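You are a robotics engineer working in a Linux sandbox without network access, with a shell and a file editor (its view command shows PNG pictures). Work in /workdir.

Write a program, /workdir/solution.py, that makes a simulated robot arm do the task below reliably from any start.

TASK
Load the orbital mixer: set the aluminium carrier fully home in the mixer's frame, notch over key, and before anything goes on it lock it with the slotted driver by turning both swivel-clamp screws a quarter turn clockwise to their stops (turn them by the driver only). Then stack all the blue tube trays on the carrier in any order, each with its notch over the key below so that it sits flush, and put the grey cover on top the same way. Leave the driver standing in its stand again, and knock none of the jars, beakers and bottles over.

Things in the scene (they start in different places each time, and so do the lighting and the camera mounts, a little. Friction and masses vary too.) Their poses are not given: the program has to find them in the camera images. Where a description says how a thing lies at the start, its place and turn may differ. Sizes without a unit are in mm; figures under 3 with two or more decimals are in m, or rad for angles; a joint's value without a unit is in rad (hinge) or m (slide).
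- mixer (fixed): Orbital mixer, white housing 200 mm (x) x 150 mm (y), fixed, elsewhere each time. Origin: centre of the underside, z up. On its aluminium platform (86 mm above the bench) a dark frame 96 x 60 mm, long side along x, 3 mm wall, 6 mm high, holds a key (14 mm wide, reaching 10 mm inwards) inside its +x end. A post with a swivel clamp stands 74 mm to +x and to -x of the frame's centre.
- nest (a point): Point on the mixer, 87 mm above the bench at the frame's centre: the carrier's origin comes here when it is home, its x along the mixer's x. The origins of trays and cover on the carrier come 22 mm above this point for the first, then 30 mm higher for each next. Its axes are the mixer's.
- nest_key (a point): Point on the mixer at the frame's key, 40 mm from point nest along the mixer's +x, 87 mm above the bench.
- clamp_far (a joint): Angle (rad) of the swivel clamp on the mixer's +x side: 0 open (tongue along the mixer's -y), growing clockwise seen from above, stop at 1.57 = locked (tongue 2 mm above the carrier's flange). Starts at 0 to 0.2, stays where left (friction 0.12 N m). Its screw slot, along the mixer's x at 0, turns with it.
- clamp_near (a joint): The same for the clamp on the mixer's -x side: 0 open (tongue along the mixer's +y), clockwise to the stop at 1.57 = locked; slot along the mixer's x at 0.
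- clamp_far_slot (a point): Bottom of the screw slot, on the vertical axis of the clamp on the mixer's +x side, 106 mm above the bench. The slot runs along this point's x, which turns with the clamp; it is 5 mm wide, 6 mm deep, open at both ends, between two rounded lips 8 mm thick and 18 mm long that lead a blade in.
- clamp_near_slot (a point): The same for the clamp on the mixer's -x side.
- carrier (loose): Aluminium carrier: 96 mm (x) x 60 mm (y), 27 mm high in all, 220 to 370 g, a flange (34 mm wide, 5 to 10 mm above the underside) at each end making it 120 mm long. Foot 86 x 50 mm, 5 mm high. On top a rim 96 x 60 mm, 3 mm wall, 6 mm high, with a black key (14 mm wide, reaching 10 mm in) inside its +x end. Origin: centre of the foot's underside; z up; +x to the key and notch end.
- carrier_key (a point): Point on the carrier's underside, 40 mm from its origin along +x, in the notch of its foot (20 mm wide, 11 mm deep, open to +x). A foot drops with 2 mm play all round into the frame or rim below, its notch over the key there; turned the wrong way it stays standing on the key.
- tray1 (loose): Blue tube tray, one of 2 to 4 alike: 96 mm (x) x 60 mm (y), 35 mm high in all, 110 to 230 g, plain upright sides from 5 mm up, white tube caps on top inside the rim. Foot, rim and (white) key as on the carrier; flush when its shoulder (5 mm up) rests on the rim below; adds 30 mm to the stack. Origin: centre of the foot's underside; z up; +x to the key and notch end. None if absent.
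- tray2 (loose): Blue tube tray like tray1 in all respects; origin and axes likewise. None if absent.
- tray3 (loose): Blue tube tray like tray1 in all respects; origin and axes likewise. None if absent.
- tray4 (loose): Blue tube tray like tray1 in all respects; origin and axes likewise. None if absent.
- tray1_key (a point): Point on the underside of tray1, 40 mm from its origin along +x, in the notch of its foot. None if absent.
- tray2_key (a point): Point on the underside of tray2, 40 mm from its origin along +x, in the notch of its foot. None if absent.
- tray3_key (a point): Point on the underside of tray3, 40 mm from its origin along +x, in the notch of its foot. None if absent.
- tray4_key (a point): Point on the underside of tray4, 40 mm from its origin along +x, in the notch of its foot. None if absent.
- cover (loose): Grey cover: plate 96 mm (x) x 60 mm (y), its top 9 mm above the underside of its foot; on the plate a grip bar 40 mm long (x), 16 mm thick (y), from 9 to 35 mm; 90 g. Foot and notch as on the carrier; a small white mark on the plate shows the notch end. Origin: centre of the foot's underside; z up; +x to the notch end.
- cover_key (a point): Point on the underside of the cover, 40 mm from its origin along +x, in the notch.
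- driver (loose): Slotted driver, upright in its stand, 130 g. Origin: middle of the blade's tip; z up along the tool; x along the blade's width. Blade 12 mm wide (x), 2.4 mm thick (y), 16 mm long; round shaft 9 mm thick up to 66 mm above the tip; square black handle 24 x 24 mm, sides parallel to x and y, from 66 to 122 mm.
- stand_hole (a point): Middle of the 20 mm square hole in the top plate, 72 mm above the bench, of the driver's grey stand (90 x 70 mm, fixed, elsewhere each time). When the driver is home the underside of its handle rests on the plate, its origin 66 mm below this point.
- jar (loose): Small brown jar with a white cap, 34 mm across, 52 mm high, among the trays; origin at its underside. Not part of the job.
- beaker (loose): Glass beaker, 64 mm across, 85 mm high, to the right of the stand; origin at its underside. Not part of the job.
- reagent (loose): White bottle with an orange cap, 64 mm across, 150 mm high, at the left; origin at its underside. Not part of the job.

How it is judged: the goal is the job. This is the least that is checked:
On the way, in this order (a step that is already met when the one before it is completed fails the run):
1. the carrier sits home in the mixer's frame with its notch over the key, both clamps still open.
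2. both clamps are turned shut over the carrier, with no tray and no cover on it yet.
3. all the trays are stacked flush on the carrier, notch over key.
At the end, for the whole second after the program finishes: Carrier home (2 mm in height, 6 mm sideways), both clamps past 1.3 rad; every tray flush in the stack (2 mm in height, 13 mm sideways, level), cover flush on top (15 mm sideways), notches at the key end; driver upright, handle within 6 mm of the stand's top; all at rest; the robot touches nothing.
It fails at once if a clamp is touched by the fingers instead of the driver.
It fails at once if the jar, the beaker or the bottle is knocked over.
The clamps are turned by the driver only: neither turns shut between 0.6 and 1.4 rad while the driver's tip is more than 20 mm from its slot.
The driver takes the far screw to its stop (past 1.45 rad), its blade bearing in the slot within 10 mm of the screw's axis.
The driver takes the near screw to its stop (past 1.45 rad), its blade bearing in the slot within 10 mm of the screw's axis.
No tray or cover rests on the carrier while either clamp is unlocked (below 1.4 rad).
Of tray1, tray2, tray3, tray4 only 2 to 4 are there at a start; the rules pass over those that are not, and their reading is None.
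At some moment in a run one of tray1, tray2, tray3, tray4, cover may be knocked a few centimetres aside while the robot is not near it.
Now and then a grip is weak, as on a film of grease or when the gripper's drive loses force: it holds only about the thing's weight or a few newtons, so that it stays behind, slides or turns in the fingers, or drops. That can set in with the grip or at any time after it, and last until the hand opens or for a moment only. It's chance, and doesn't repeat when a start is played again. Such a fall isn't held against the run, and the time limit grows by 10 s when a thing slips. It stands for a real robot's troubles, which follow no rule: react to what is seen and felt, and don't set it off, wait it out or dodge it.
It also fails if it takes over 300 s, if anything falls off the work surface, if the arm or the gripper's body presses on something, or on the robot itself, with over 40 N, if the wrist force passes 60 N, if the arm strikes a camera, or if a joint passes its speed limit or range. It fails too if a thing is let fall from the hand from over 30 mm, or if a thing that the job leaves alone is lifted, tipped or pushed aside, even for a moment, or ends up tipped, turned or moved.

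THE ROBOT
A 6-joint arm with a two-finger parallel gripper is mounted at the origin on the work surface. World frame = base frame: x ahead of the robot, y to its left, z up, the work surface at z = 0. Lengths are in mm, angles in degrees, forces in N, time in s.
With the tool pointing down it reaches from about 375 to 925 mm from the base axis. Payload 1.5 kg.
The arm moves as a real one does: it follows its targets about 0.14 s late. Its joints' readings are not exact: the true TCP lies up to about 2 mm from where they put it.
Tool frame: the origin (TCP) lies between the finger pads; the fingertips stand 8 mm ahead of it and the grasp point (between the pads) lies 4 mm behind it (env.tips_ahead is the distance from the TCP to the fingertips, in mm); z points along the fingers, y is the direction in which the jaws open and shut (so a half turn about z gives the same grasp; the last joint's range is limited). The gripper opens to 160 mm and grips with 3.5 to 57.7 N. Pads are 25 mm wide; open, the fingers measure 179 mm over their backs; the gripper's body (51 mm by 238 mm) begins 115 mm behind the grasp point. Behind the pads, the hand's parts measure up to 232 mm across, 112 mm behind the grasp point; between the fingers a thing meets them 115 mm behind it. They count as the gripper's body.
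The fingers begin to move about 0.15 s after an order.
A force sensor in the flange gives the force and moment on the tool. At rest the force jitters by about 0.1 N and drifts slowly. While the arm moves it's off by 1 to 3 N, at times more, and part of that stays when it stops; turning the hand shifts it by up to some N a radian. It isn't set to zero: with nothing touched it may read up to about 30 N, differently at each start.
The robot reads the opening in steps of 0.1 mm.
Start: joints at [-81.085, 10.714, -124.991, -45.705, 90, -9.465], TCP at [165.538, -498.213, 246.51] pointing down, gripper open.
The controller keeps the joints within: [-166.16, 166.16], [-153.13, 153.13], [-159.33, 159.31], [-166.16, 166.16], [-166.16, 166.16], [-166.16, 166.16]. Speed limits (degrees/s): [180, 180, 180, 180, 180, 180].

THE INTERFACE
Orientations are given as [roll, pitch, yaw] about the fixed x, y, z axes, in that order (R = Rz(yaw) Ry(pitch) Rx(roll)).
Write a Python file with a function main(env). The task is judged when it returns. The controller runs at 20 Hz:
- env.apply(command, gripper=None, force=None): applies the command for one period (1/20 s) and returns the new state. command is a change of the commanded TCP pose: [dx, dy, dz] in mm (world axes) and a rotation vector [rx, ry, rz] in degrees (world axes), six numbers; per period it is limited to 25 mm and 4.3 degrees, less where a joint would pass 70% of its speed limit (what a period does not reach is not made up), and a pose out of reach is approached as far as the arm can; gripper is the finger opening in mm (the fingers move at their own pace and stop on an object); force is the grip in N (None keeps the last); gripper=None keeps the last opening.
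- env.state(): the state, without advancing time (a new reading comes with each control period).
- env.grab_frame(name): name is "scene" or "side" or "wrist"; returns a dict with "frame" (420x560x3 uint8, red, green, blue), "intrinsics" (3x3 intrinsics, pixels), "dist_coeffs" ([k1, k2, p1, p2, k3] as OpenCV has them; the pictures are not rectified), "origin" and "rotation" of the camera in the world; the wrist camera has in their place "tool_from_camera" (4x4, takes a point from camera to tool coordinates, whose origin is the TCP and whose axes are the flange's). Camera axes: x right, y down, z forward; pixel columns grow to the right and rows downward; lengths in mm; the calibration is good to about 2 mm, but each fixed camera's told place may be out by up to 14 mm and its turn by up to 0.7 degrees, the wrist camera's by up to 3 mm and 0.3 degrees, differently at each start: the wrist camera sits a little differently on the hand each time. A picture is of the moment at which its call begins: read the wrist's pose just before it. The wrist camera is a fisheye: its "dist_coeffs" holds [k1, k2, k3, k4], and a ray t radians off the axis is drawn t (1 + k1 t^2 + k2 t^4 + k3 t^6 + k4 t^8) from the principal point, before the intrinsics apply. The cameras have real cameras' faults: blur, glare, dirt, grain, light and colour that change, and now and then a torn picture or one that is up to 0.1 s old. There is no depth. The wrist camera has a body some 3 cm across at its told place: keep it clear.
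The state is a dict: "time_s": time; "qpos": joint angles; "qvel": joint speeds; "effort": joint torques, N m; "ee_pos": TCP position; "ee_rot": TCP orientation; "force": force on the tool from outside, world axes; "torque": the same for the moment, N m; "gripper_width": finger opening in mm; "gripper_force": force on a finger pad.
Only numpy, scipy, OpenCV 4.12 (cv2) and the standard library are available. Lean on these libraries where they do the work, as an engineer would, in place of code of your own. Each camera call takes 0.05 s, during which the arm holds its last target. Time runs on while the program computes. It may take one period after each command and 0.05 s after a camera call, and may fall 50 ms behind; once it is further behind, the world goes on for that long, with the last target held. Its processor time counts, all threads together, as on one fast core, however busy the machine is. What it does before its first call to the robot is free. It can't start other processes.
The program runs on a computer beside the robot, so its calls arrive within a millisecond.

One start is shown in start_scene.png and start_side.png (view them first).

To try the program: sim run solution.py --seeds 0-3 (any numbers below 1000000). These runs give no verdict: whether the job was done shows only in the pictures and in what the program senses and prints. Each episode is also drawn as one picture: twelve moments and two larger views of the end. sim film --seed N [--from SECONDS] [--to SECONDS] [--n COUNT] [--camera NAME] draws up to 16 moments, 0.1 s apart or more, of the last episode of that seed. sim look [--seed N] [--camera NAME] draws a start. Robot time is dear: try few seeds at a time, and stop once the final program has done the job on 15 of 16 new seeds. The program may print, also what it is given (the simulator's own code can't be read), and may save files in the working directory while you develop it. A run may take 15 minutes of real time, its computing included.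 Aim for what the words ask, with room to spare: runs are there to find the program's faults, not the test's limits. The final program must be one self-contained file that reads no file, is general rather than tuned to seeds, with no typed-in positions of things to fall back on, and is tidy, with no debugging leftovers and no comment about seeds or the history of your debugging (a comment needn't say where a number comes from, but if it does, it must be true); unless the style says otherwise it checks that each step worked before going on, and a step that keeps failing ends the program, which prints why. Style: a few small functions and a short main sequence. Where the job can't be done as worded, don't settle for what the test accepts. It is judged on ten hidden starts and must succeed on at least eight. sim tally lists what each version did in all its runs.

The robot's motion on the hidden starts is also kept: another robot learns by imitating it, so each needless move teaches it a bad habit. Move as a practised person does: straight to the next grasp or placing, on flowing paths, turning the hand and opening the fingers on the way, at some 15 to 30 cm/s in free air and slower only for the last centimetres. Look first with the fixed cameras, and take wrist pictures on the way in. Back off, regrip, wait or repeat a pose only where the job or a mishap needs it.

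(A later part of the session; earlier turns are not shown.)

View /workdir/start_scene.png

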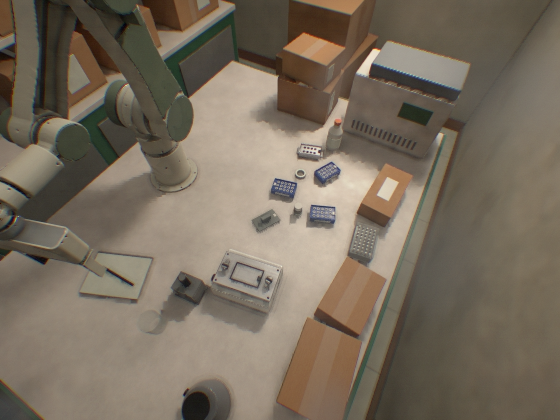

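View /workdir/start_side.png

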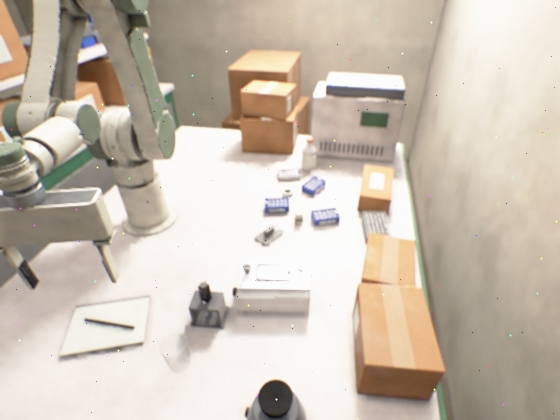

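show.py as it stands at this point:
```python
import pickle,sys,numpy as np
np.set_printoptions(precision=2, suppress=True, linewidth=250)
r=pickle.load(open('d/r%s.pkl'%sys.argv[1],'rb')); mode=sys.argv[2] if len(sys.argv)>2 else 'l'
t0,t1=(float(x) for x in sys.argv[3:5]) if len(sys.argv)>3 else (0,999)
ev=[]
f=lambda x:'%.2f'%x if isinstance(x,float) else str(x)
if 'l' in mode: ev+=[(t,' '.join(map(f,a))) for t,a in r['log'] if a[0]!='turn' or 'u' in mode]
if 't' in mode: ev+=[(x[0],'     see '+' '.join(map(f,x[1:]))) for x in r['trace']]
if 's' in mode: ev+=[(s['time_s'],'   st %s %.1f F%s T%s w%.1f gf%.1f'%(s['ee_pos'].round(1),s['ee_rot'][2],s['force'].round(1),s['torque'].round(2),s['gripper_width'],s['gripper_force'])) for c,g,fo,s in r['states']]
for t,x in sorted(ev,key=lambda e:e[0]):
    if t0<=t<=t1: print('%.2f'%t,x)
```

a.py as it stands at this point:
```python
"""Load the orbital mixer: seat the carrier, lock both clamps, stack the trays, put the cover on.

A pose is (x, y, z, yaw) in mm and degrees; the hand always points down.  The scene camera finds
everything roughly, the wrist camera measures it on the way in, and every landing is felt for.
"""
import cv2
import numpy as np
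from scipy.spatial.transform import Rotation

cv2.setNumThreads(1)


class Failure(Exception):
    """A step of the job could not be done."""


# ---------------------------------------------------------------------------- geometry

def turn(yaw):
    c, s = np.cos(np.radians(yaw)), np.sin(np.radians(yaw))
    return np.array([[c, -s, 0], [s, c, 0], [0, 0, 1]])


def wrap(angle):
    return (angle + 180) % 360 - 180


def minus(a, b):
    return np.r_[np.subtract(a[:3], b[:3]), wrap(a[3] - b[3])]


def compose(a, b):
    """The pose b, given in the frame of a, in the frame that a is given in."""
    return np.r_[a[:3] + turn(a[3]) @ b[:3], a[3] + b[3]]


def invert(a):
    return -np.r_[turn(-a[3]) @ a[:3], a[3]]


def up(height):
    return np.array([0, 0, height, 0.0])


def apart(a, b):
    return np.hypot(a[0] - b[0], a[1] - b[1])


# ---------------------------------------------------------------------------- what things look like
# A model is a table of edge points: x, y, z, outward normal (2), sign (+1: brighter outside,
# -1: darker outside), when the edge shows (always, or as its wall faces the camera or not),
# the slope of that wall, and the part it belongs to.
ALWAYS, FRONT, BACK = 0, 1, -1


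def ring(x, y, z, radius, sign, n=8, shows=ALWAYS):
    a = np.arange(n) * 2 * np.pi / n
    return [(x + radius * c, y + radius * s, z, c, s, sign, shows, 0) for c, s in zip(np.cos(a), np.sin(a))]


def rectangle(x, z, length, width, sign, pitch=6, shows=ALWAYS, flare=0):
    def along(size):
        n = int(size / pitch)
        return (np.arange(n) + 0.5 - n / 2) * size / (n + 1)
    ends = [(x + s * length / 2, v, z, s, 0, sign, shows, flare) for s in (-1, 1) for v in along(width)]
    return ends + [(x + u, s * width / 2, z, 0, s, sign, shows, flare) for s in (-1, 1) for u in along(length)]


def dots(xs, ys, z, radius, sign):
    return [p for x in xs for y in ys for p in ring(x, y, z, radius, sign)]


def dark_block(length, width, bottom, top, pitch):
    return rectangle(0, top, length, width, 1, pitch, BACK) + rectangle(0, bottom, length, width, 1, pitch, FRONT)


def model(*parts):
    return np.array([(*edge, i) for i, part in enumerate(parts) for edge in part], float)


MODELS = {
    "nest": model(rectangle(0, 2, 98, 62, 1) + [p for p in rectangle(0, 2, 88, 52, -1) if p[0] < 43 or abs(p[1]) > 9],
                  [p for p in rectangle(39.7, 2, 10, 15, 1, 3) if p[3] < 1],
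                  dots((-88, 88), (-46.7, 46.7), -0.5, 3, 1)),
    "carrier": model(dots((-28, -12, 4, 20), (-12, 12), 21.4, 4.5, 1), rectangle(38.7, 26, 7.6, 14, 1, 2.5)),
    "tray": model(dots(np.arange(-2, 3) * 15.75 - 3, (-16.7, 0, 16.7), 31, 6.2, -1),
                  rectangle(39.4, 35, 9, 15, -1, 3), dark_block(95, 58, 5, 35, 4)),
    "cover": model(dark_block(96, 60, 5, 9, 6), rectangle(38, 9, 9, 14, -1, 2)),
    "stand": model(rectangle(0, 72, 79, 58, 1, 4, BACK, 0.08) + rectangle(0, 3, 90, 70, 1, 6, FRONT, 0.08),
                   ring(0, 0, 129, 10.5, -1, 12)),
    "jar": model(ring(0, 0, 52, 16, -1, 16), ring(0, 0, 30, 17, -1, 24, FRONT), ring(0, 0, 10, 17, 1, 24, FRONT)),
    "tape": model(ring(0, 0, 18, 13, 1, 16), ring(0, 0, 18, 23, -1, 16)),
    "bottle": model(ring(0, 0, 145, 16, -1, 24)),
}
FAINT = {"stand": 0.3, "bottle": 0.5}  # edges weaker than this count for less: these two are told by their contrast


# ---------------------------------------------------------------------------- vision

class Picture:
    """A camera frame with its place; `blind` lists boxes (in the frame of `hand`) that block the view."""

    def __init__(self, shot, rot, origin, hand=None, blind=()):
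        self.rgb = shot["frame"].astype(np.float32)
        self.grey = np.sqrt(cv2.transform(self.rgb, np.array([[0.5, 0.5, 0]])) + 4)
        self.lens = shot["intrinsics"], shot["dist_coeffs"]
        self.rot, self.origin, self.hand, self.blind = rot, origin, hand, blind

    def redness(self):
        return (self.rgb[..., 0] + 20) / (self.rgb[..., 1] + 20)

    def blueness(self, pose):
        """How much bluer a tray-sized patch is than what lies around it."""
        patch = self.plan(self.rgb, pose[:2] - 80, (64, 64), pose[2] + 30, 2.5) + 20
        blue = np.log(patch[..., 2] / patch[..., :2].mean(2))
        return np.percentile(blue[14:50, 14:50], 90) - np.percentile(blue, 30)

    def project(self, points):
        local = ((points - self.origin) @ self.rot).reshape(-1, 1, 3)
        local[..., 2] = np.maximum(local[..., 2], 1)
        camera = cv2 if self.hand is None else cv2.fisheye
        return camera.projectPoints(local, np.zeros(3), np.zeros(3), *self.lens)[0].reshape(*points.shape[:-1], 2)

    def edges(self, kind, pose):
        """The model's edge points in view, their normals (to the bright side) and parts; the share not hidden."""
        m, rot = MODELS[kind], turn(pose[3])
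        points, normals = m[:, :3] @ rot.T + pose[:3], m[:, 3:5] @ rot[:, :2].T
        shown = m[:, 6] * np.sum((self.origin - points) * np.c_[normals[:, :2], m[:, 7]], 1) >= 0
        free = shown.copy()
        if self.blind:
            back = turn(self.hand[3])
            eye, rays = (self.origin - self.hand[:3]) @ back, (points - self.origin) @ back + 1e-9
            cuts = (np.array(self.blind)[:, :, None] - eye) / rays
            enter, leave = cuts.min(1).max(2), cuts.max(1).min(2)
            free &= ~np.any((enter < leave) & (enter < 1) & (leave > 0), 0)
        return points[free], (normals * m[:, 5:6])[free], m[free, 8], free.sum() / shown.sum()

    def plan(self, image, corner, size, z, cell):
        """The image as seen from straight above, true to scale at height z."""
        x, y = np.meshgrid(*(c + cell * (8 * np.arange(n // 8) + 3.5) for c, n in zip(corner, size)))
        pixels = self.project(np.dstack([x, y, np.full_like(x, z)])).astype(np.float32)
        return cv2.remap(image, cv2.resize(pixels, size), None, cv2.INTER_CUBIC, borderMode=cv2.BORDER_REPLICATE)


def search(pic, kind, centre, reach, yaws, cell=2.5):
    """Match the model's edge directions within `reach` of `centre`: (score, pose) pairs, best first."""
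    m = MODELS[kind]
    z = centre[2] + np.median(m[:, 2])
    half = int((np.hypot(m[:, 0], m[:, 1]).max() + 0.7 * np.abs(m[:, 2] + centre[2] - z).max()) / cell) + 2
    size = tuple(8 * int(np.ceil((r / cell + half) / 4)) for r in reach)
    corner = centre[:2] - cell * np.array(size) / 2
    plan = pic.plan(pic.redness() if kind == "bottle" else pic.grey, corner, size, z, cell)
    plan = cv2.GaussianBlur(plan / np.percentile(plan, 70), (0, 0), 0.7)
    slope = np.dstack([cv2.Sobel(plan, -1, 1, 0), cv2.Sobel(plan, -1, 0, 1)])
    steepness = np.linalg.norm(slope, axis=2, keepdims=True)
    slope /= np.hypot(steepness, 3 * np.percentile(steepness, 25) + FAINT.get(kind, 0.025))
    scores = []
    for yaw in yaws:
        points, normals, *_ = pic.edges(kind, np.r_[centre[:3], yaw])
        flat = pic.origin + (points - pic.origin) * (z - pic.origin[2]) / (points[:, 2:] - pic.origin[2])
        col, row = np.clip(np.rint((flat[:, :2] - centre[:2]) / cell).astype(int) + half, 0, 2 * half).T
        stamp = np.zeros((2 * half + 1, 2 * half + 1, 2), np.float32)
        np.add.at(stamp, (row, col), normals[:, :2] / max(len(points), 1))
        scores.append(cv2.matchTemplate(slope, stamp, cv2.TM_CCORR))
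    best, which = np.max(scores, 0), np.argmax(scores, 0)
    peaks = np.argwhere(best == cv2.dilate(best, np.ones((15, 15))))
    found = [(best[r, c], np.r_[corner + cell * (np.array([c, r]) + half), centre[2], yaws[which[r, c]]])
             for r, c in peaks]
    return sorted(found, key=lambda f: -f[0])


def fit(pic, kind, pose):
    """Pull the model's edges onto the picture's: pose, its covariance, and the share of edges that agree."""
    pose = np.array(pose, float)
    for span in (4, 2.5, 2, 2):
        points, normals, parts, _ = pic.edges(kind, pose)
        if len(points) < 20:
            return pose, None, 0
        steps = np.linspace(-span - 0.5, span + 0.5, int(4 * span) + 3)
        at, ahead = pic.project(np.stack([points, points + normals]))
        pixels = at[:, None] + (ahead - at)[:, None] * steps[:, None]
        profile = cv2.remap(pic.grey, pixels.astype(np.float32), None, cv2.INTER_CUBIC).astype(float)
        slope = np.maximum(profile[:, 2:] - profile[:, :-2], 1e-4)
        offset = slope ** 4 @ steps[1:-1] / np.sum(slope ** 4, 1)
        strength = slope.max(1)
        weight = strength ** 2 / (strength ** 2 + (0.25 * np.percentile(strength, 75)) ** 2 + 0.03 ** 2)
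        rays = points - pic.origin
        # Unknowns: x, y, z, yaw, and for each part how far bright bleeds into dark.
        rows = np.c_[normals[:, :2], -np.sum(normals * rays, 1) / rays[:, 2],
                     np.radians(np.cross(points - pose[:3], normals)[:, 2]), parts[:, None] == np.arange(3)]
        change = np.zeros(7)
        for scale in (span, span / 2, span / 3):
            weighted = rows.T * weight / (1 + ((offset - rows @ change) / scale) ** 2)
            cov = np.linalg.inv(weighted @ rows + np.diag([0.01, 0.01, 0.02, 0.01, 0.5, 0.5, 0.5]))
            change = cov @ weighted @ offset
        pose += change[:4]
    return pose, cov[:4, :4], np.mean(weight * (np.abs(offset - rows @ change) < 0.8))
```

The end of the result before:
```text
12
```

```bash
cd /workdir; mkdir -p d/x; for s in 0 2 3 6 12 14 16 17 19 21 22 23; do cp d/r$s.pkl d/r$((s+100)).pkl; done; cat > t6.py <<'E'
exec(open('rp.py').read())
ims=[]
for seed in (100,102,103,106,112,114,116,117,119,121,122,123):
    r=pickle.load(open('d/r%d.pkl'%seed,'rb')); th=dict(r['log'][0][1][0]); mount,nest=r['log'][-1][1][1:]
    st=th['stand'].copy(); st[:2]+=nest[:2]-th['nest'][:2]
    S=[picture(s,f,mount,False) for s,f in shots(seed)]; T=[s['time_s'] for s,f in shots(seed)]
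    d=[apart(p.origin,st) for p in S]; i0=int(np.argmin([x if t<6 else 999 for x,t in zip(d,T)])); i1=int(np.argmin([x if t>6 else 999 for x,t in zip(d,T)]))
    print(seed,st,d[i0].round(),d[i1].round())
    for i in (i0-2,i0,i1,len(S)-1):
        p=S[i]; o=p.plan(p.rgb,st[:2]-75,(240,240),72,.625)[::-1,:,::-1]; lo,hi=np.percentile(o,[.5,90]); ims.append(np.clip((o-lo)/(hi-lo)*230+10,0,255).astype(np.uint8))
cv2.imwrite('v.png',np.vstack([np.hstack(ims[i:i+8]) for i in range(0,48,8)]))
E
python3 t6.py
```

View /workdir/v.png

```text
100 [ 379.54 -371.03    0.   -174.  ] 27.0 68.0
102 [ 482.7  -399.08    0.    -12.  ] 87.0 73.0
103 [ 464.52 -349.05    0.     -6.  ] 9.0 77.0
106 [ 500.08 -371.94    0.     -6.  ] 64.0 77.0
112 [ 465.48 -415.38    0.     -6.  ] 59.0 80.0
114 [ 471.8  -395.08    0.   -180.  ] 49.0 73.0
116 [ 437.86 -438.43    0.   -162.  ] 39.0 82.0
117 [ 357.16 -368.93    0.   -180.  ] 86.0 80.0
119 [ 478.3  -402.54    0.    -90.  ] 68.0 63.0
121 [ 373.73 -339.51    0.     -6.  ] 57.0 72.0
122 [ 398.71 -358.09    0.   -168.  ] 9.0 65.0
123 [ 452.2  -462.79    0.    -96.  ] 82.0 69.0
```

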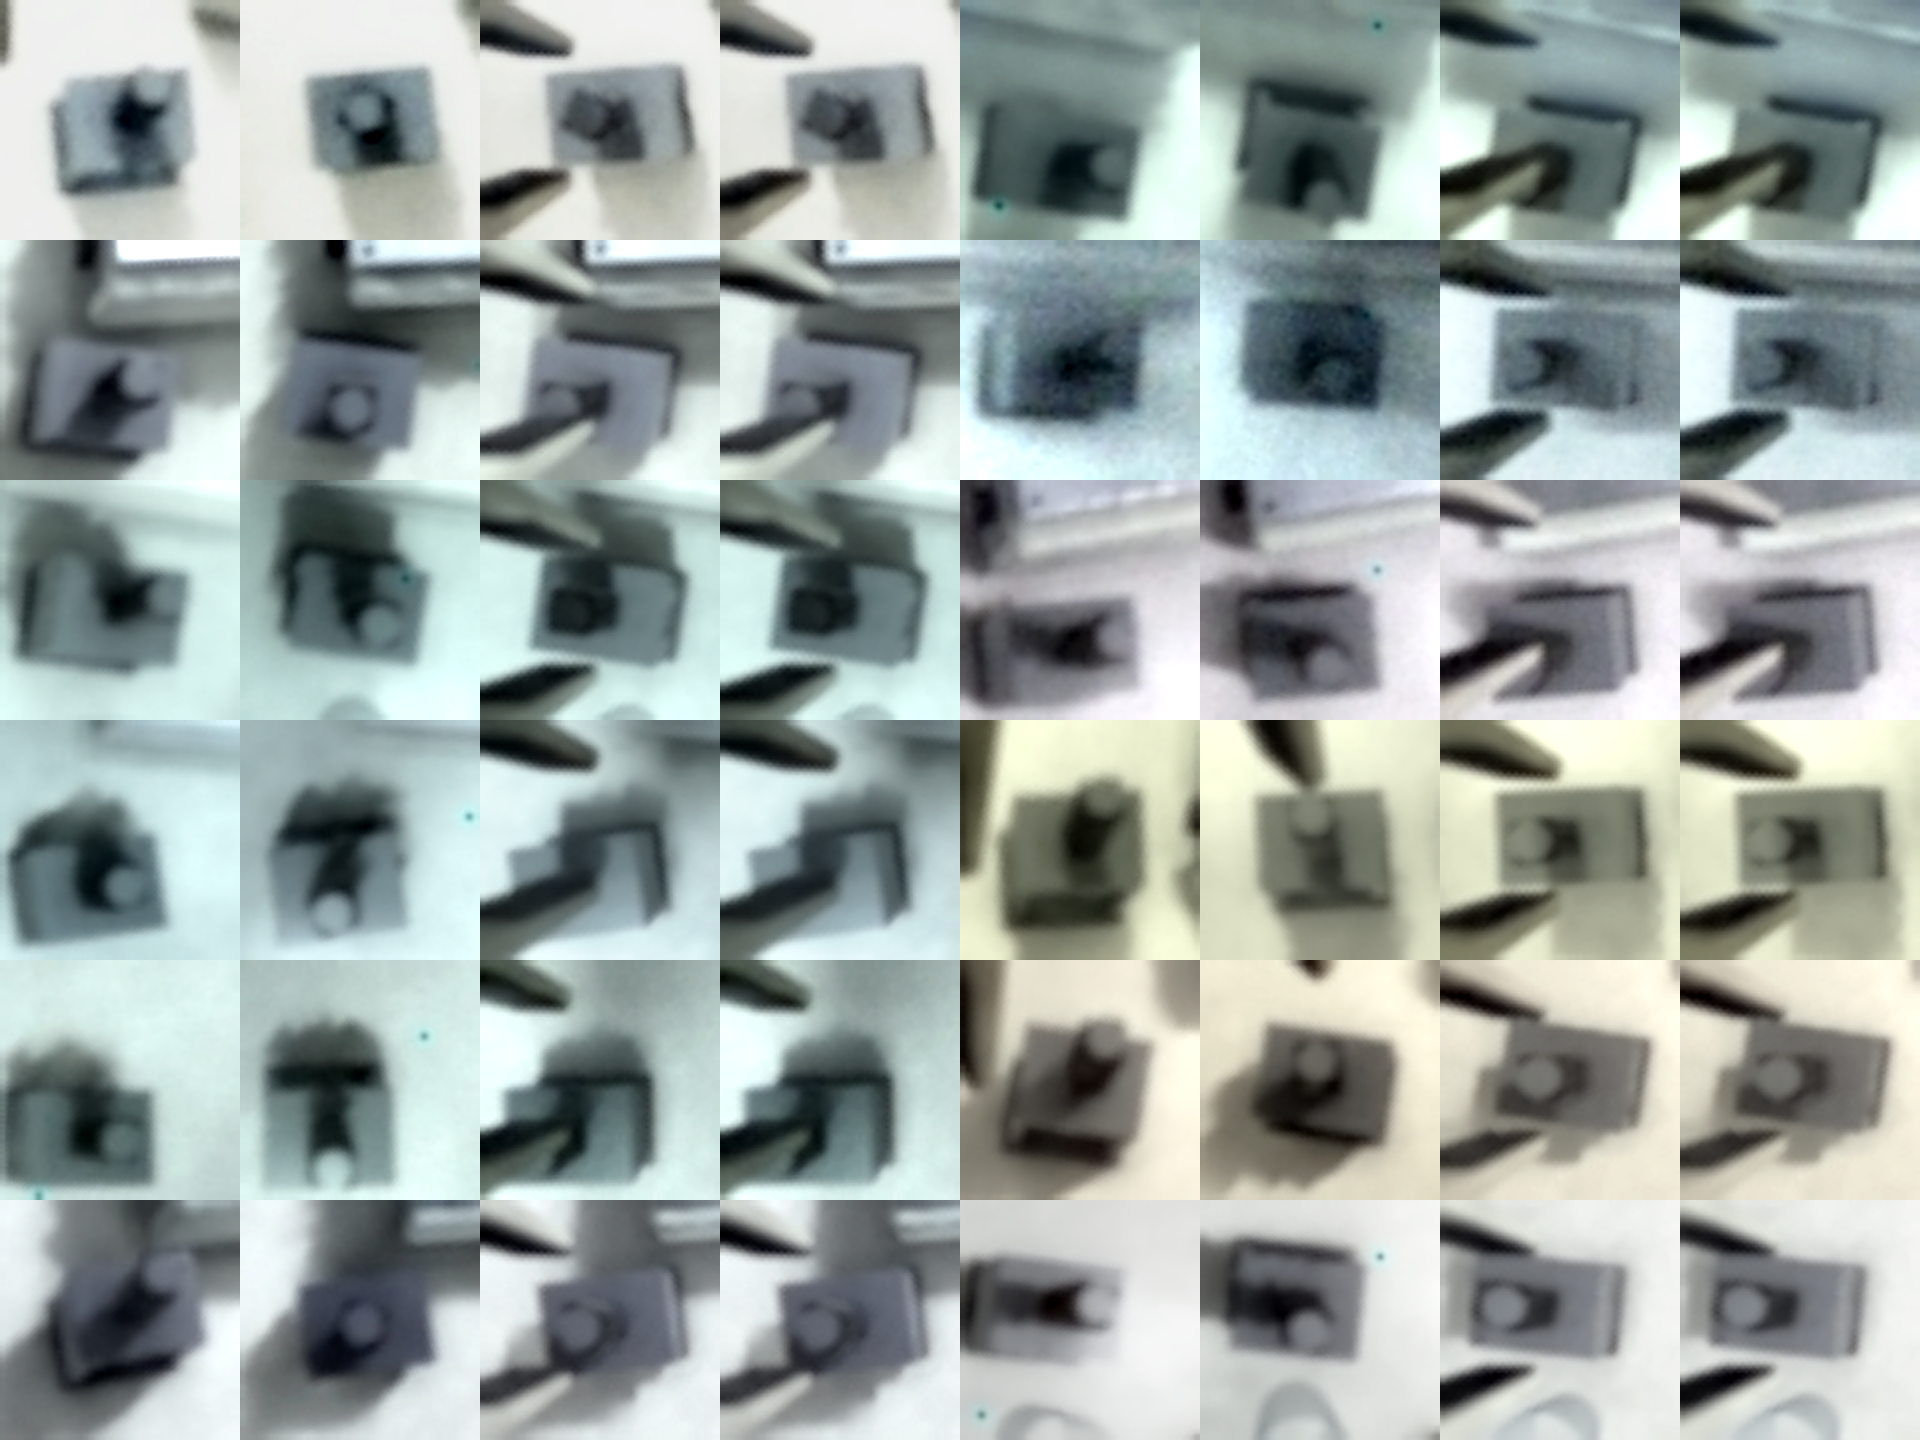

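```bash
cd /workdir; python3 - <<'E'
s=open('a.py').read()
s=s.replace('''def search(pic, kind, centre, reach, yaws, cell=2.5):
    """Match the model's edge directions within `reach` of `centre`: (score, pose) pairs, best first."""
''','''def match(pic, kind, centre, reach, yaws, cell=CELL):
    """How well the model's edge directions match, for each yaw and each cell within `reach` of `centre`."""
''')
s=s.replace('''    best, which = np.max(scores, 0), np.argmax(scores, 0)
    peaks = np.argwhere(best == cv2.dilate(best, np.ones((15, 15))))
    found = [(best[r, c], np.r_[corner + cell * (np.array([c, r]) + half), centre[2], yaws[which[r, c]]])
             for r, c in peaks]
    return sorted(found, key=lambda f: -f[0])
''','''    (nx, ny), mx, my = (int(r / cell) for r in reach), size[0] // 2 - half, size[1] // 2 - half
    return np.array(scores)[:, my - ny:my + ny + 1, mx - nx:mx + nx + 1]


def peaks(scores, centre, yaws):
    """The local bests of a match as (score, pose), best first."""
    best, which = scores.max(0), scores.argmax(0)
    cells = np.argwhere(best == cv2.dilate(best, np.ones((15, 15))))
    offsets = CELL * (cells - np.array(best.shape) // 2)[:, ::-1]
    found = [(best[r, c], np.r_[centre[:2] + offset, centre[2], yaws[which[r, c]]])
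             for (r, c), offset in zip(cells, offsets)]
    return sorted(found, key=lambda f: -f[0])


def search(pic, kind, centre, reach, yaws):
    return peaks(match(pic, kind, centre, reach, yaws), centre, yaws)
''')
s=s.replace("(r / cell + half) / 4","(r / cell + half + 1) / 4").replace("class Picture:","CELL = 2.5  # mm per pixel of the top views that are searched\n\n\nclass Picture:")
s=s.replace('''def dark_block(''','''def key(x, z, length, width, sign):
    """A key or mark.  Its sides count double: they are what tells this end from the other."""
    edges = rectangle(x, z, length, width, sign, 2.5)
    return edges + 2 * [p for p in edges if p[4]]


def dark_block(''').replace("count double","count threefold")
s=s.replace("rectangle(38.7, 26, 7.6, 14, 1, 2.5)","key(38.7, 26, 7.6, 14, 1)").replace("rectangle(39.4, 35, 9, 15, -1, 3)","key(39.4, 35, 9, 15, -1)").replace("rectangle(38, 9, 9, 14, -1, 2)","key(38, 9, 9, 14, -1)")
open('a.py','w').write(s)
E
cat > t6.py <<'E'
exec(open('rp.py').read())
ims=[]; yaws=np.arange(-45,46,3)
for seed in (100,102,103,106,112,114,116,117,119,121,122,123):
    r=pickle.load(open('d/r%d.pkl'%seed,'rb')); th=dict(r['log'][0][1][0]); mount,nest=r['log'][-1][1][1:]
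    st=th['stand'].copy(); st[:2]+=nest[:2]-th['nest'][:2]; st[3]=0
    S=[picture(s,f,mount,False) for s,f in shots(seed)]
    V=[p for p in S if p.edges('stand',st)[3]>.6 and apart(p.origin,st)<170]
    out=''
    for faint in(.03,.12,.3):
        FAINT['stand']=faint
        M=[match(p,'stand',st,(40,40),yaws) for p in V]
        sc,best=peaks(np.mean(M,0),st,yaws)[0]; b4=peaks(np.mean(M[:4],0),st,yaws)[0][1]
        ok=[np.abs(minus(peaks(m,st,yaws)[0][1],best)).max()<5.1 for m in M]
        out+=' | %.2f %s first4 %s ok %d/%d'%(sc,(best-st)[[0,1,3]],(b4-best)[[0,1,3]],sum(ok),len(ok))
        if faint==.12: B=best
    print(seed,out)
    F=[fit(p,'stand',B) for p in V]; E=np.array([f[0]-B for f in F]); print('     fit med',np.median(E,0),'mad',np.median(abs(E-np.median(E,0)),0),'share',np.percentile([f[2] for f in F],[10,50]))
    B=B+np.median(E,0)*[1,1,0,1]
    p=min(V,key=lambda p:apart(p.origin,B))
    for z in(72,128):
        o=p.plan(p.rgb,B[:2]-60,(320,320),z,.375)[...,::-1]; lo,hi=np.percentile(o,[.5,80 if z<100 else 45]); o=np.clip((o-lo)/(hi-lo)*230+10,0,255).astype(np.uint8).copy()
        cv2.polylines(o,[cv2.boxPoints(((160,160),np.array((80,60) if z<100 else (24,24))/.375,B[3])).round().astype(int)],True,(0,0,255)); ims.append(o[::-1])
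    c=th['carrier']; o=[]
    for p in S:
        if p.edges('carrier',c)[3]>.6 and np.linalg.norm(p.origin-c[:3])<420:
            a,b=(search(p,'carrier',c,(35,35),wrap(2*c[3])/2+f+np.array([-5,0,5]))[0][0] for f in(0,180)); o.append(a-b)
    print('     flip',np.array(o))
cv2.imwrite('v.png',np.vstack([np.hstack(ims[i:i+6]) for i in range(0,24,6)]))
E
python3 t6.py
```

View /workdir/v.png

```text
100  | 0.78 [5. 0. 3.] first4 [2.5 0.  3. ] ok 9/9 | 0.68 [5. 0. 3.] first4 [2.5 0.  3. ] ok 9/9 | 0.48 [7.5 0.  3. ] first4 [0. 0. 3.] ok 8/9
     fit med [ 2.11  1.07 -5.66  2.31] mad [1.01 0.94 4.83 0.27] share [0.68 0.75]
     flip [-0.    0.27  0.27  0.28  0.26  0.29  0.28  0.22]
102  | 0.59 [ -5.  -22.5 -12. ] first4 [-2.5  0.   0. ] ok 6/12 | 0.52 [ -5.  -22.5 -12. ] first4 [ 0.  -2.5  3. ] ok 10/12 | 0.39 [ -5.  -22.5 -12. ] first4 [ 0.  -2.5  3. ] ok 10/12
     fit med [-0.41 -5.19 -2.94  1.5 ] mad [0.38 0.65 0.63 0.48] share [0.65 0.7 ]
     flip [ 0.23  0.23 -0.01  0.14  0.19  0.18  0.17  0.19  0.19  0.18  0.06  0.32]
103  | 0.41 [ -5. -15. -12.] first4 [ -2.5 -15.    6. ] ok 3/9 | 0.36 [ -5. -15. -12.] first4 [ -2.5 -15.    3. ] ok 3/9 | 0.28 [ -5. -15.  -9.] first4 [ -2.5 -12.5   0. ] ok 4/9
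     fit med [ 0.12 -4.3   6.28  3.51] mad [1.69 0.85 3.57 1.  ] share [0.36 0.64]
     flip [ 0.31  0.35  0.22  0.28  0.17  0.29  0.3   0.18  0.28  0.31 -0.01  0.28  0.34]
106  | 0.74 [-2.5  0.  -6. ] first4 [0. 0. 3.] ok 9/11 | 0.67 [-2.5  0.  -6. ] first4 [0. 0. 3.] ok 9/11 | 0.54 [-2.5  0.  -3. ] first4 [0. 0. 0.] ok 11/11
     fit med [-0.13 -0.41 -0.58  2.17] mad [0.33 0.73 2.33 0.51] share [0.59 0.7 ]
     flip [0.09 0.19 0.07 0.13 0.11 0.16 0.16 0.22 0.22 0.14 0.05 0.17 0.14]
112  | 0.68 [ 0. -5. -9.] first4 [ 0.  0. -3.] ok 7/10 | 0.62 [ 0. -5. -9.] first4 [0. 0. 0.] ok 8/10 | 0.51 [ 0. -5. -9.] first4 [0. 0. 0.] ok 8/10
     fit med [-2.43 -2.46 -4.01  0.55] mad [1.26 0.92 6.34 0.29] share [0.66 0.7 ]
     flip [0.21 0.17 0.08 0.24 0.3  0.24 0.22 0.24 0.27 0.21 0.12 0.27]
114  | 0.66 [ -5.  -27.5   3. ] first4 [-2.5  0.   0. ] ok 7/9 | 0.61 [ -5.  -27.5   3. ] first4 [-2.5  0.   0. ] ok 8/9 | 0.50 [ -5.  -27.5   3. ] first4 [0. 0. 0.] ok 8/9
     fit med [-0.43 -4.42 -2.82  1.45] mad [0.63 1.15 3.92 0.39] share [0.7  0.75]
     flip [0.13 0.11 0.19 0.33 0.37 0.37 0.4  0.37 0.31 0.21 0.02 0.18]
116  | 0.58 [-12.5 -25.    9. ] first4 [ 0.  0. -6.] ok 2/9 | 0.49 [-12.5 -25.    9. ] first4 [ 0.  0. -6.] ok 2/9 | 0.36 [-12.5 -25.    9. ] first4 [ 0.  -2.5 -6. ] ok 1/9
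     fit med [-1.53 -4.77 -3.22 -1.57] mad [0.78 0.67 5.53 1.01] share [0.62 0.74]
     flip [0.13 0.22 0.15 0.18 0.15 0.17 0.16 0.22 0.13 0.1  0.1  0.09 0.13]
117  | 0.80 [2.5 0.  6. ] first4 [-2.5 -2.5 -6. ] ok 6/8 | 0.74 [2.5 0.  6. ] first4 [-2.5 -2.5 -6. ] ok 5/8 | 0.63 [0. 0. 3.] first4 [0. 0. 0.] ok 8/8
     fit med [-4.32  1.15 -9.72 -2.94] mad [2.14 0.41 2.35 0.29] share [0.69 0.76]
     flip [0.23 0.18 0.2  0.21 0.23 0.18 0.22 0.2 ]
119  | 0.61 [-17.5 -30.    0. ] first4 [ 0.  -2.5  0. ] ok 5/9 | 0.54 [-17.5 -32.5   0. ] first4 [0. 0. 0.] ok 5/9 | 0.41 [-17.5 -32.5   0. ] first4 [0. 0. 0.] ok 5/9
     fit med [-3.12 -4.54 -6.63  0.7 ] mad [1.05 0.59 4.98 0.36] share [0.62 0.7 ]
     flip [ 0.13 -0.06  0.11  0.15  0.34  0.27  0.28  0.18  0.15 -0.07 -0.05]
121  | 0.86 [ 2.5  0.  -9. ] first4 [ 0.  -2.5 -3. ] ok 8/8 | 0.81 [ 2.5  0.  -9. ] first4 [0. 0. 0.] ok 8/8 | 0.67 [ 2.5  0.  -9. ] first4 [0. 0. 0.] ok 8/8
     fit med [-1.14  0.38 -6.04 -0.17] mad [0.58 0.46 2.36 0.18] share [0.7  0.79]
     flip [0.31 0.09 0.36 0.3  0.32 0.34 0.17 0.3  0.36 0.2  0.04]
122  | 0.63 [5. 0. 9.] first4 [-2.5 -2.5  0. ] ok 3/8 | 0.56 [ 5.  -2.5  9. ] first4 [-2.5  0.   0. ] ok 4/8 | 0.43 [ 5.  -2.5  6. ] first4 [-2.5  0.   0. ] ok 6/8
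     fit med [-0.55 -0.12  4.42 -1.59] mad [1.82 0.85 6.1  0.66] share [0.54 0.64]
     flip [ 0.21  0.25  0.21  0.26  0.37  0.28  0.35  0.28  0.34  0.34 -0.02  0.25  0.18]
123  | 0.72 [-15.    7.5  -6. ] first4 [0. 0. 0.] ok 6/9 | 0.66 [-12.5   7.5  -6. ] first4 [-2.5  0.   0. ] ok 6/9 | 0.53 [-12.5   7.5  -6. ] first4 [-2.5  0.   0. ] ok 9/9
     fit med [-2.03  0.12 -1.25 -0.12] mad [0.52 0.84 3.18 0.23] share [0.65 0.7 ]
     flip [-0.02  0.36  0.3   0.34  0.35  0.34  0.37  0.31  0.07]
```

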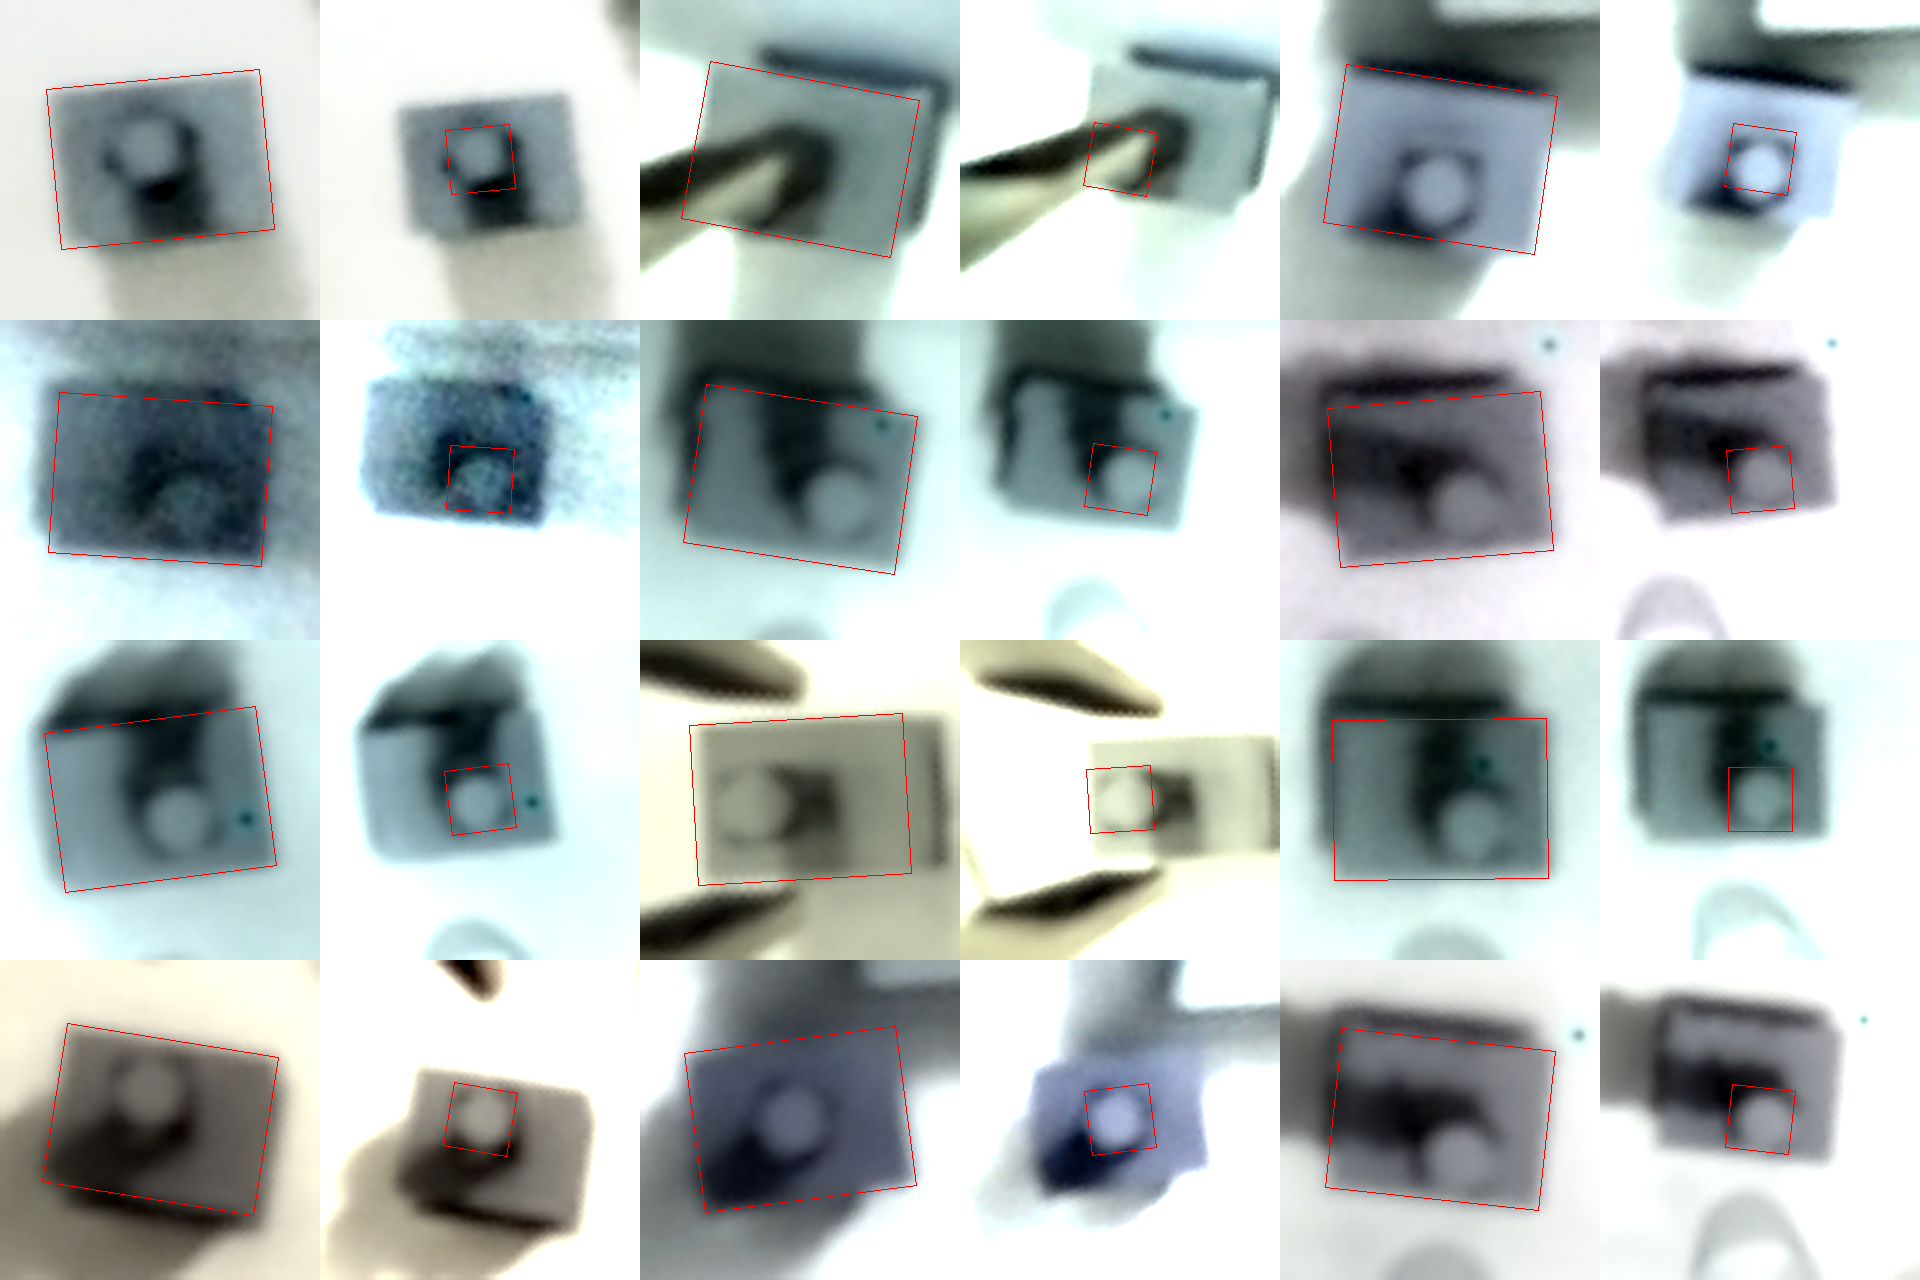

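```bash
cd /workdir; python3 show.py 4 lu 19.3 22.1 | awk 'NR%2==0 || NR>44'; python3 show.py 4 lu 26 28.8 | awk 'NR%2==0'; python3 show.py 4 t 16 33 | grep driver | awk '{print $6,$7,$8,$9,$10}' | tr '\n' ';'
```

```text
19.36 turn [ 1.88 -1.18  0.12 -6.  ] [-0.7   0.62  2.66] -0.00 23.79
19.46 turn [ 1.44 -0.97  0.22 -6.19] [ 1.44 -0.5  -3.12] 0.01 23.79
19.56 turn [ 0.31 -0.28  0.24 -7.79] [ 1.56 -1.03 -4.53] 0.02 23.79
19.66 turn [ -0.13  -0.59   0.24 -11.97] [ 0.56 -1.76 -4.39] 0.03 23.79
19.76 turn [ -0.44  -1.07   0.24 -18.03] [-0.79 -1.97 -5.54] 0.03 23.79
19.86 turn [ -0.68  -1.42   0.24 -24.74] [-0.98 -2.73 -4.31] 0.12 23.79
19.96 turn [ -0.8   -1.6    0.24 -31.65] [-1.46 -2.65 -4.03] 0.16 23.79
20.06 turn [ -0.93  -1.71   0.23 -38.63] [-1.73 -2.42 -2.8 ] 0.17 23.79
20.16 turn [ -1.1   -1.8    0.23 -45.63] [-2.77 -1.65 -1.98] 0.17 23.79
20.26 turn [ -1.26  -1.85   0.22 -52.62] [-4.02 -0.66 -2.35] 0.18 23.79
20.36 turn [ -1.42  -1.89   0.21 -59.62] [-5.58 -0.92 -0.78] 0.17 23.79
20.46 turn [ -1.58  -1.9    0.2  -66.62] [-6.76  0.3   0.1 ] 0.18 23.79
20.56 turn [ -1.74  -1.88   0.19 -73.62] [-7.57  0.47 -0.08] 0.19 23.79
20.66 turn [ -1.87  -1.91   0.17 -80.62] [-8.84  2.1   1.18] 0.18 23.79
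20.76 turn [ -2.    -1.86   0.16 -87.51] [-9.48  1.75  0.98] 0.19 23.79
20.86 turn [ -2.12  -1.78   0.15 -93.45] [-10.14   3.24   2.03] 0.18 23.79
20.96 turn [ -2.19  -1.71   0.15 -97.57] [-10.88   4.08   2.86] 0.19 23.79
21.06 turn [  -2.22   -1.7     0.14 -100.19] [-10.97   4.09   2.69] 0.20 23.79
21.16 turn [  -2.24   -1.69    0.14 -102.22] [-11.46   4.18   3.46] 0.19 23.79
21.26 turn [  -2.26   -1.67    0.13 -104.08] [-11.73   4.96   3.55] 0.19 23.79
21.36 turn [  -2.28   -1.63    0.12 -105.89] [-11.88   5.29   3.8 ] 0.18 23.79
21.46 turn [  -2.31   -1.58    0.13 -107.7 ] [-11.31   5.21   3.75] 0.18 23.79
21.51 turn [  -2.32   -1.56    0.13 -108.6 ] [-12.16   5.81   3.87] 0.19 23.79
21.56 turn [  -2.33   -1.55    0.12 -109.5 ] [-12.43   5.67   4.29] 0.19 23.79
21.61 turn [  -2.35   -1.52    0.12 -110.4 ] [-12.21   5.18   4.07] 0.18 23.79
21.66 turn [  -2.35   -1.5     0.12 -111.3 ] [-11.76   6.09   4.35] 0.19 23.79
21.71 turn [  -2.36   -1.48    0.12 -112.2 ] [-12.01   5.63   4.67] 0.19 23.79
21.76 turn [  -2.37   -1.46    0.12 -113.1 ] [-12.4    5.72   4.49] 0.19 23.79
21.81 turn [  -2.38   -1.44    0.11 -113.99] [-12.52   5.9    4.8 ] 0.19 23.79
21.86 turn [  -2.39   -1.42    0.11 -114.89] [-12.72   6.64   4.25] 0.18 23.79
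21.91 turn [  -2.39   -1.39    0.11 -115.79] [-12.66   6.01   4.94] 0.18 23.79
21.96 turn [  -2.41   -1.36    0.11 -116.67] [-12.74   6.49   5.46] 0.24 23.79
22.01 turn [  -2.41   -1.3     0.11 -117.56] [-12.36   7.2    5.49] 0.25 23.79
22.06 turn [  -2.42   -1.25    0.11 -118.45] [-12.53   7.51   5.54] 0.26 23.79
22.06 stop [  -2.42   -1.25    0.11 -118.45] [-12.53   7.51   5.54] 0.26 23.79
26.06 turn [ 0.76 -0.57  0.12 -6.  ] [ 0.95 -0.61 -0.79] -0.00 23.79
26.16 turn [ 0.7  -0.57  0.15 -6.16] [ 2.13 -0.94 -2.26] 0.01 23.79
26.26 turn [-0.06  0.03  0.17 -7.78] [ 1.56 -1.74 -3.86] 0.01 23.79
26.36 turn [ -0.27   0.12   0.16 -11.95] [-0.   -0.94 -4.42] 0.01 23.79
26.46 turn [ -0.29   0.12   0.17 -18.  ] [-0.04 -1.08 -3.12] 0.02 23.79
26.56 turn [ -0.62  -0.34   0.16 -24.75] [ 0.06 -2.28 -4.3 ] 0.03 23.79
26.66 turn [ -0.84  -0.67   0.17 -31.65] [ 0.01 -1.71 -4.62] 0.12 23.79
26.76 turn [ -0.94  -0.79   0.17 -38.62] [-0.73 -1.91 -3.98] 0.16 23.79
26.86 turn [ -1.01  -0.78   0.15 -45.61] [-2.15 -0.82 -1.99] 0.18 23.79
26.96 turn [ -1.06  -0.77   0.16 -52.61] [-2.73 -0.17 -2.08] 0.18 23.79
27.06 turn [ -1.12  -0.72   0.15 -59.6 ] [-3.32  1.04 -1.26] 0.18 23.79
27.16 turn [ -1.17  -0.64   0.14 -66.6 ] [-4.38  2.58 -0.84] 0.19 23.79
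27.26 turn [ -1.21  -0.55   0.13 -73.6 ] [-4.95  1.65  0.46] 0.20 23.79
27.36 turn [ -1.24  -0.45   0.12 -80.6 ] [-4.96  3.17  0.46] 0.19 23.79
27.46 turn [ -1.26  -0.34   0.11 -87.48] [-6.42  3.36  0.76] 0.20 23.79
27.56 turn [ -1.26  -0.23   0.1  -93.43] [-6.61  4.14  2.19] 0.19 23.79
27.66 turn [ -1.25  -0.15   0.09 -97.55] [-7.06  4.19  2.51] 0.18 23.79
27.76 turn [  -1.23   -0.1     0.09 -100.17] [-6.78  4.46  1.96] 0.19 23.79
27.86 turn [  -1.22   -0.06    0.09 -102.2 ] [-6.03  4.81  2.53] 0.20 23.79
27.96 turn [  -1.21   -0.03    0.09 -104.05] [-6.62  5.26  2.44] 0.20 23.79
28.06 turn [  -1.2     0.01    0.09 -105.87] [-6.77  5.84  1.96] 0.19 23.79
28.16 turn [  -1.19    0.04    0.09 -107.67] [-6.72  5.67  1.99] 0.20 23.79
28.26 turn [  -1.18    0.08    0.08 -109.47] [-6.63  5.61  2.26] 0.19 23.79
28.36 turn [  -1.17    0.12    0.08 -111.27] [-6.36  5.3   2.69] 0.20 23.79
28.46 turn [  -1.15    0.15    0.08 -113.07] [-6.2   6.09  2.74] 0.20 23.79
28.56 turn [  -1.14    0.19    0.08 -114.87] [-6.44  6.31  3.02] 0.20 23.79
28.66 turn [  -1.13    0.23    0.07 -116.64] [-6.85  6.48  3.63] 0.24 23.79
28.71 stop [  -1.14    0.26    0.07 -117.53] [-6.84  6.59  3.66] 0.27 23.79
0.57 [-0.9 0. ] True;0.59 [-0.3 0. ] True;0.54 [0.1 0. ] True;0.54 [-0.1 0. ] True;0.63 [0.1 0. ] True;0.68 [0.1 0. ] True;0.71 [-0.1 0. ] True;0.71 [-0.3 0. ] True;0.78 [-0.9 0. ] True;0.71 [-0.3 0. ] True;0.71 [0.1 0. ] True;0.75 [0.1 0. ] True;0.73 [0.3 0. ] True;0.73 [-0.1 0. ] True;0.77 [0.1 0. ] True;0.73 [0.3 0. ] True;0.74 [-0.3 0. ] True;0.69 [-2.1 0. ] True;0.72 [-1.9 0. ] True;0.68 [-1.9 0. ] True;0.68 [-2.1 0. ] True;0.75 [0.1 0. ] True;0.77 [0.1 0. ] True;0.73 [0.3 0. ] True;0.76 [0.1 0. ] True;0.75 [0.1 0. ] True;0.73 [0.1 0. ] True;0.71 [-0.1 0. ] True;0.69 [-0.3 0. ] True;0.68 [-1.1 0. ] True;0.63 [-0.3 0. ] True;0.58 [-0.1 0. ] True;
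```

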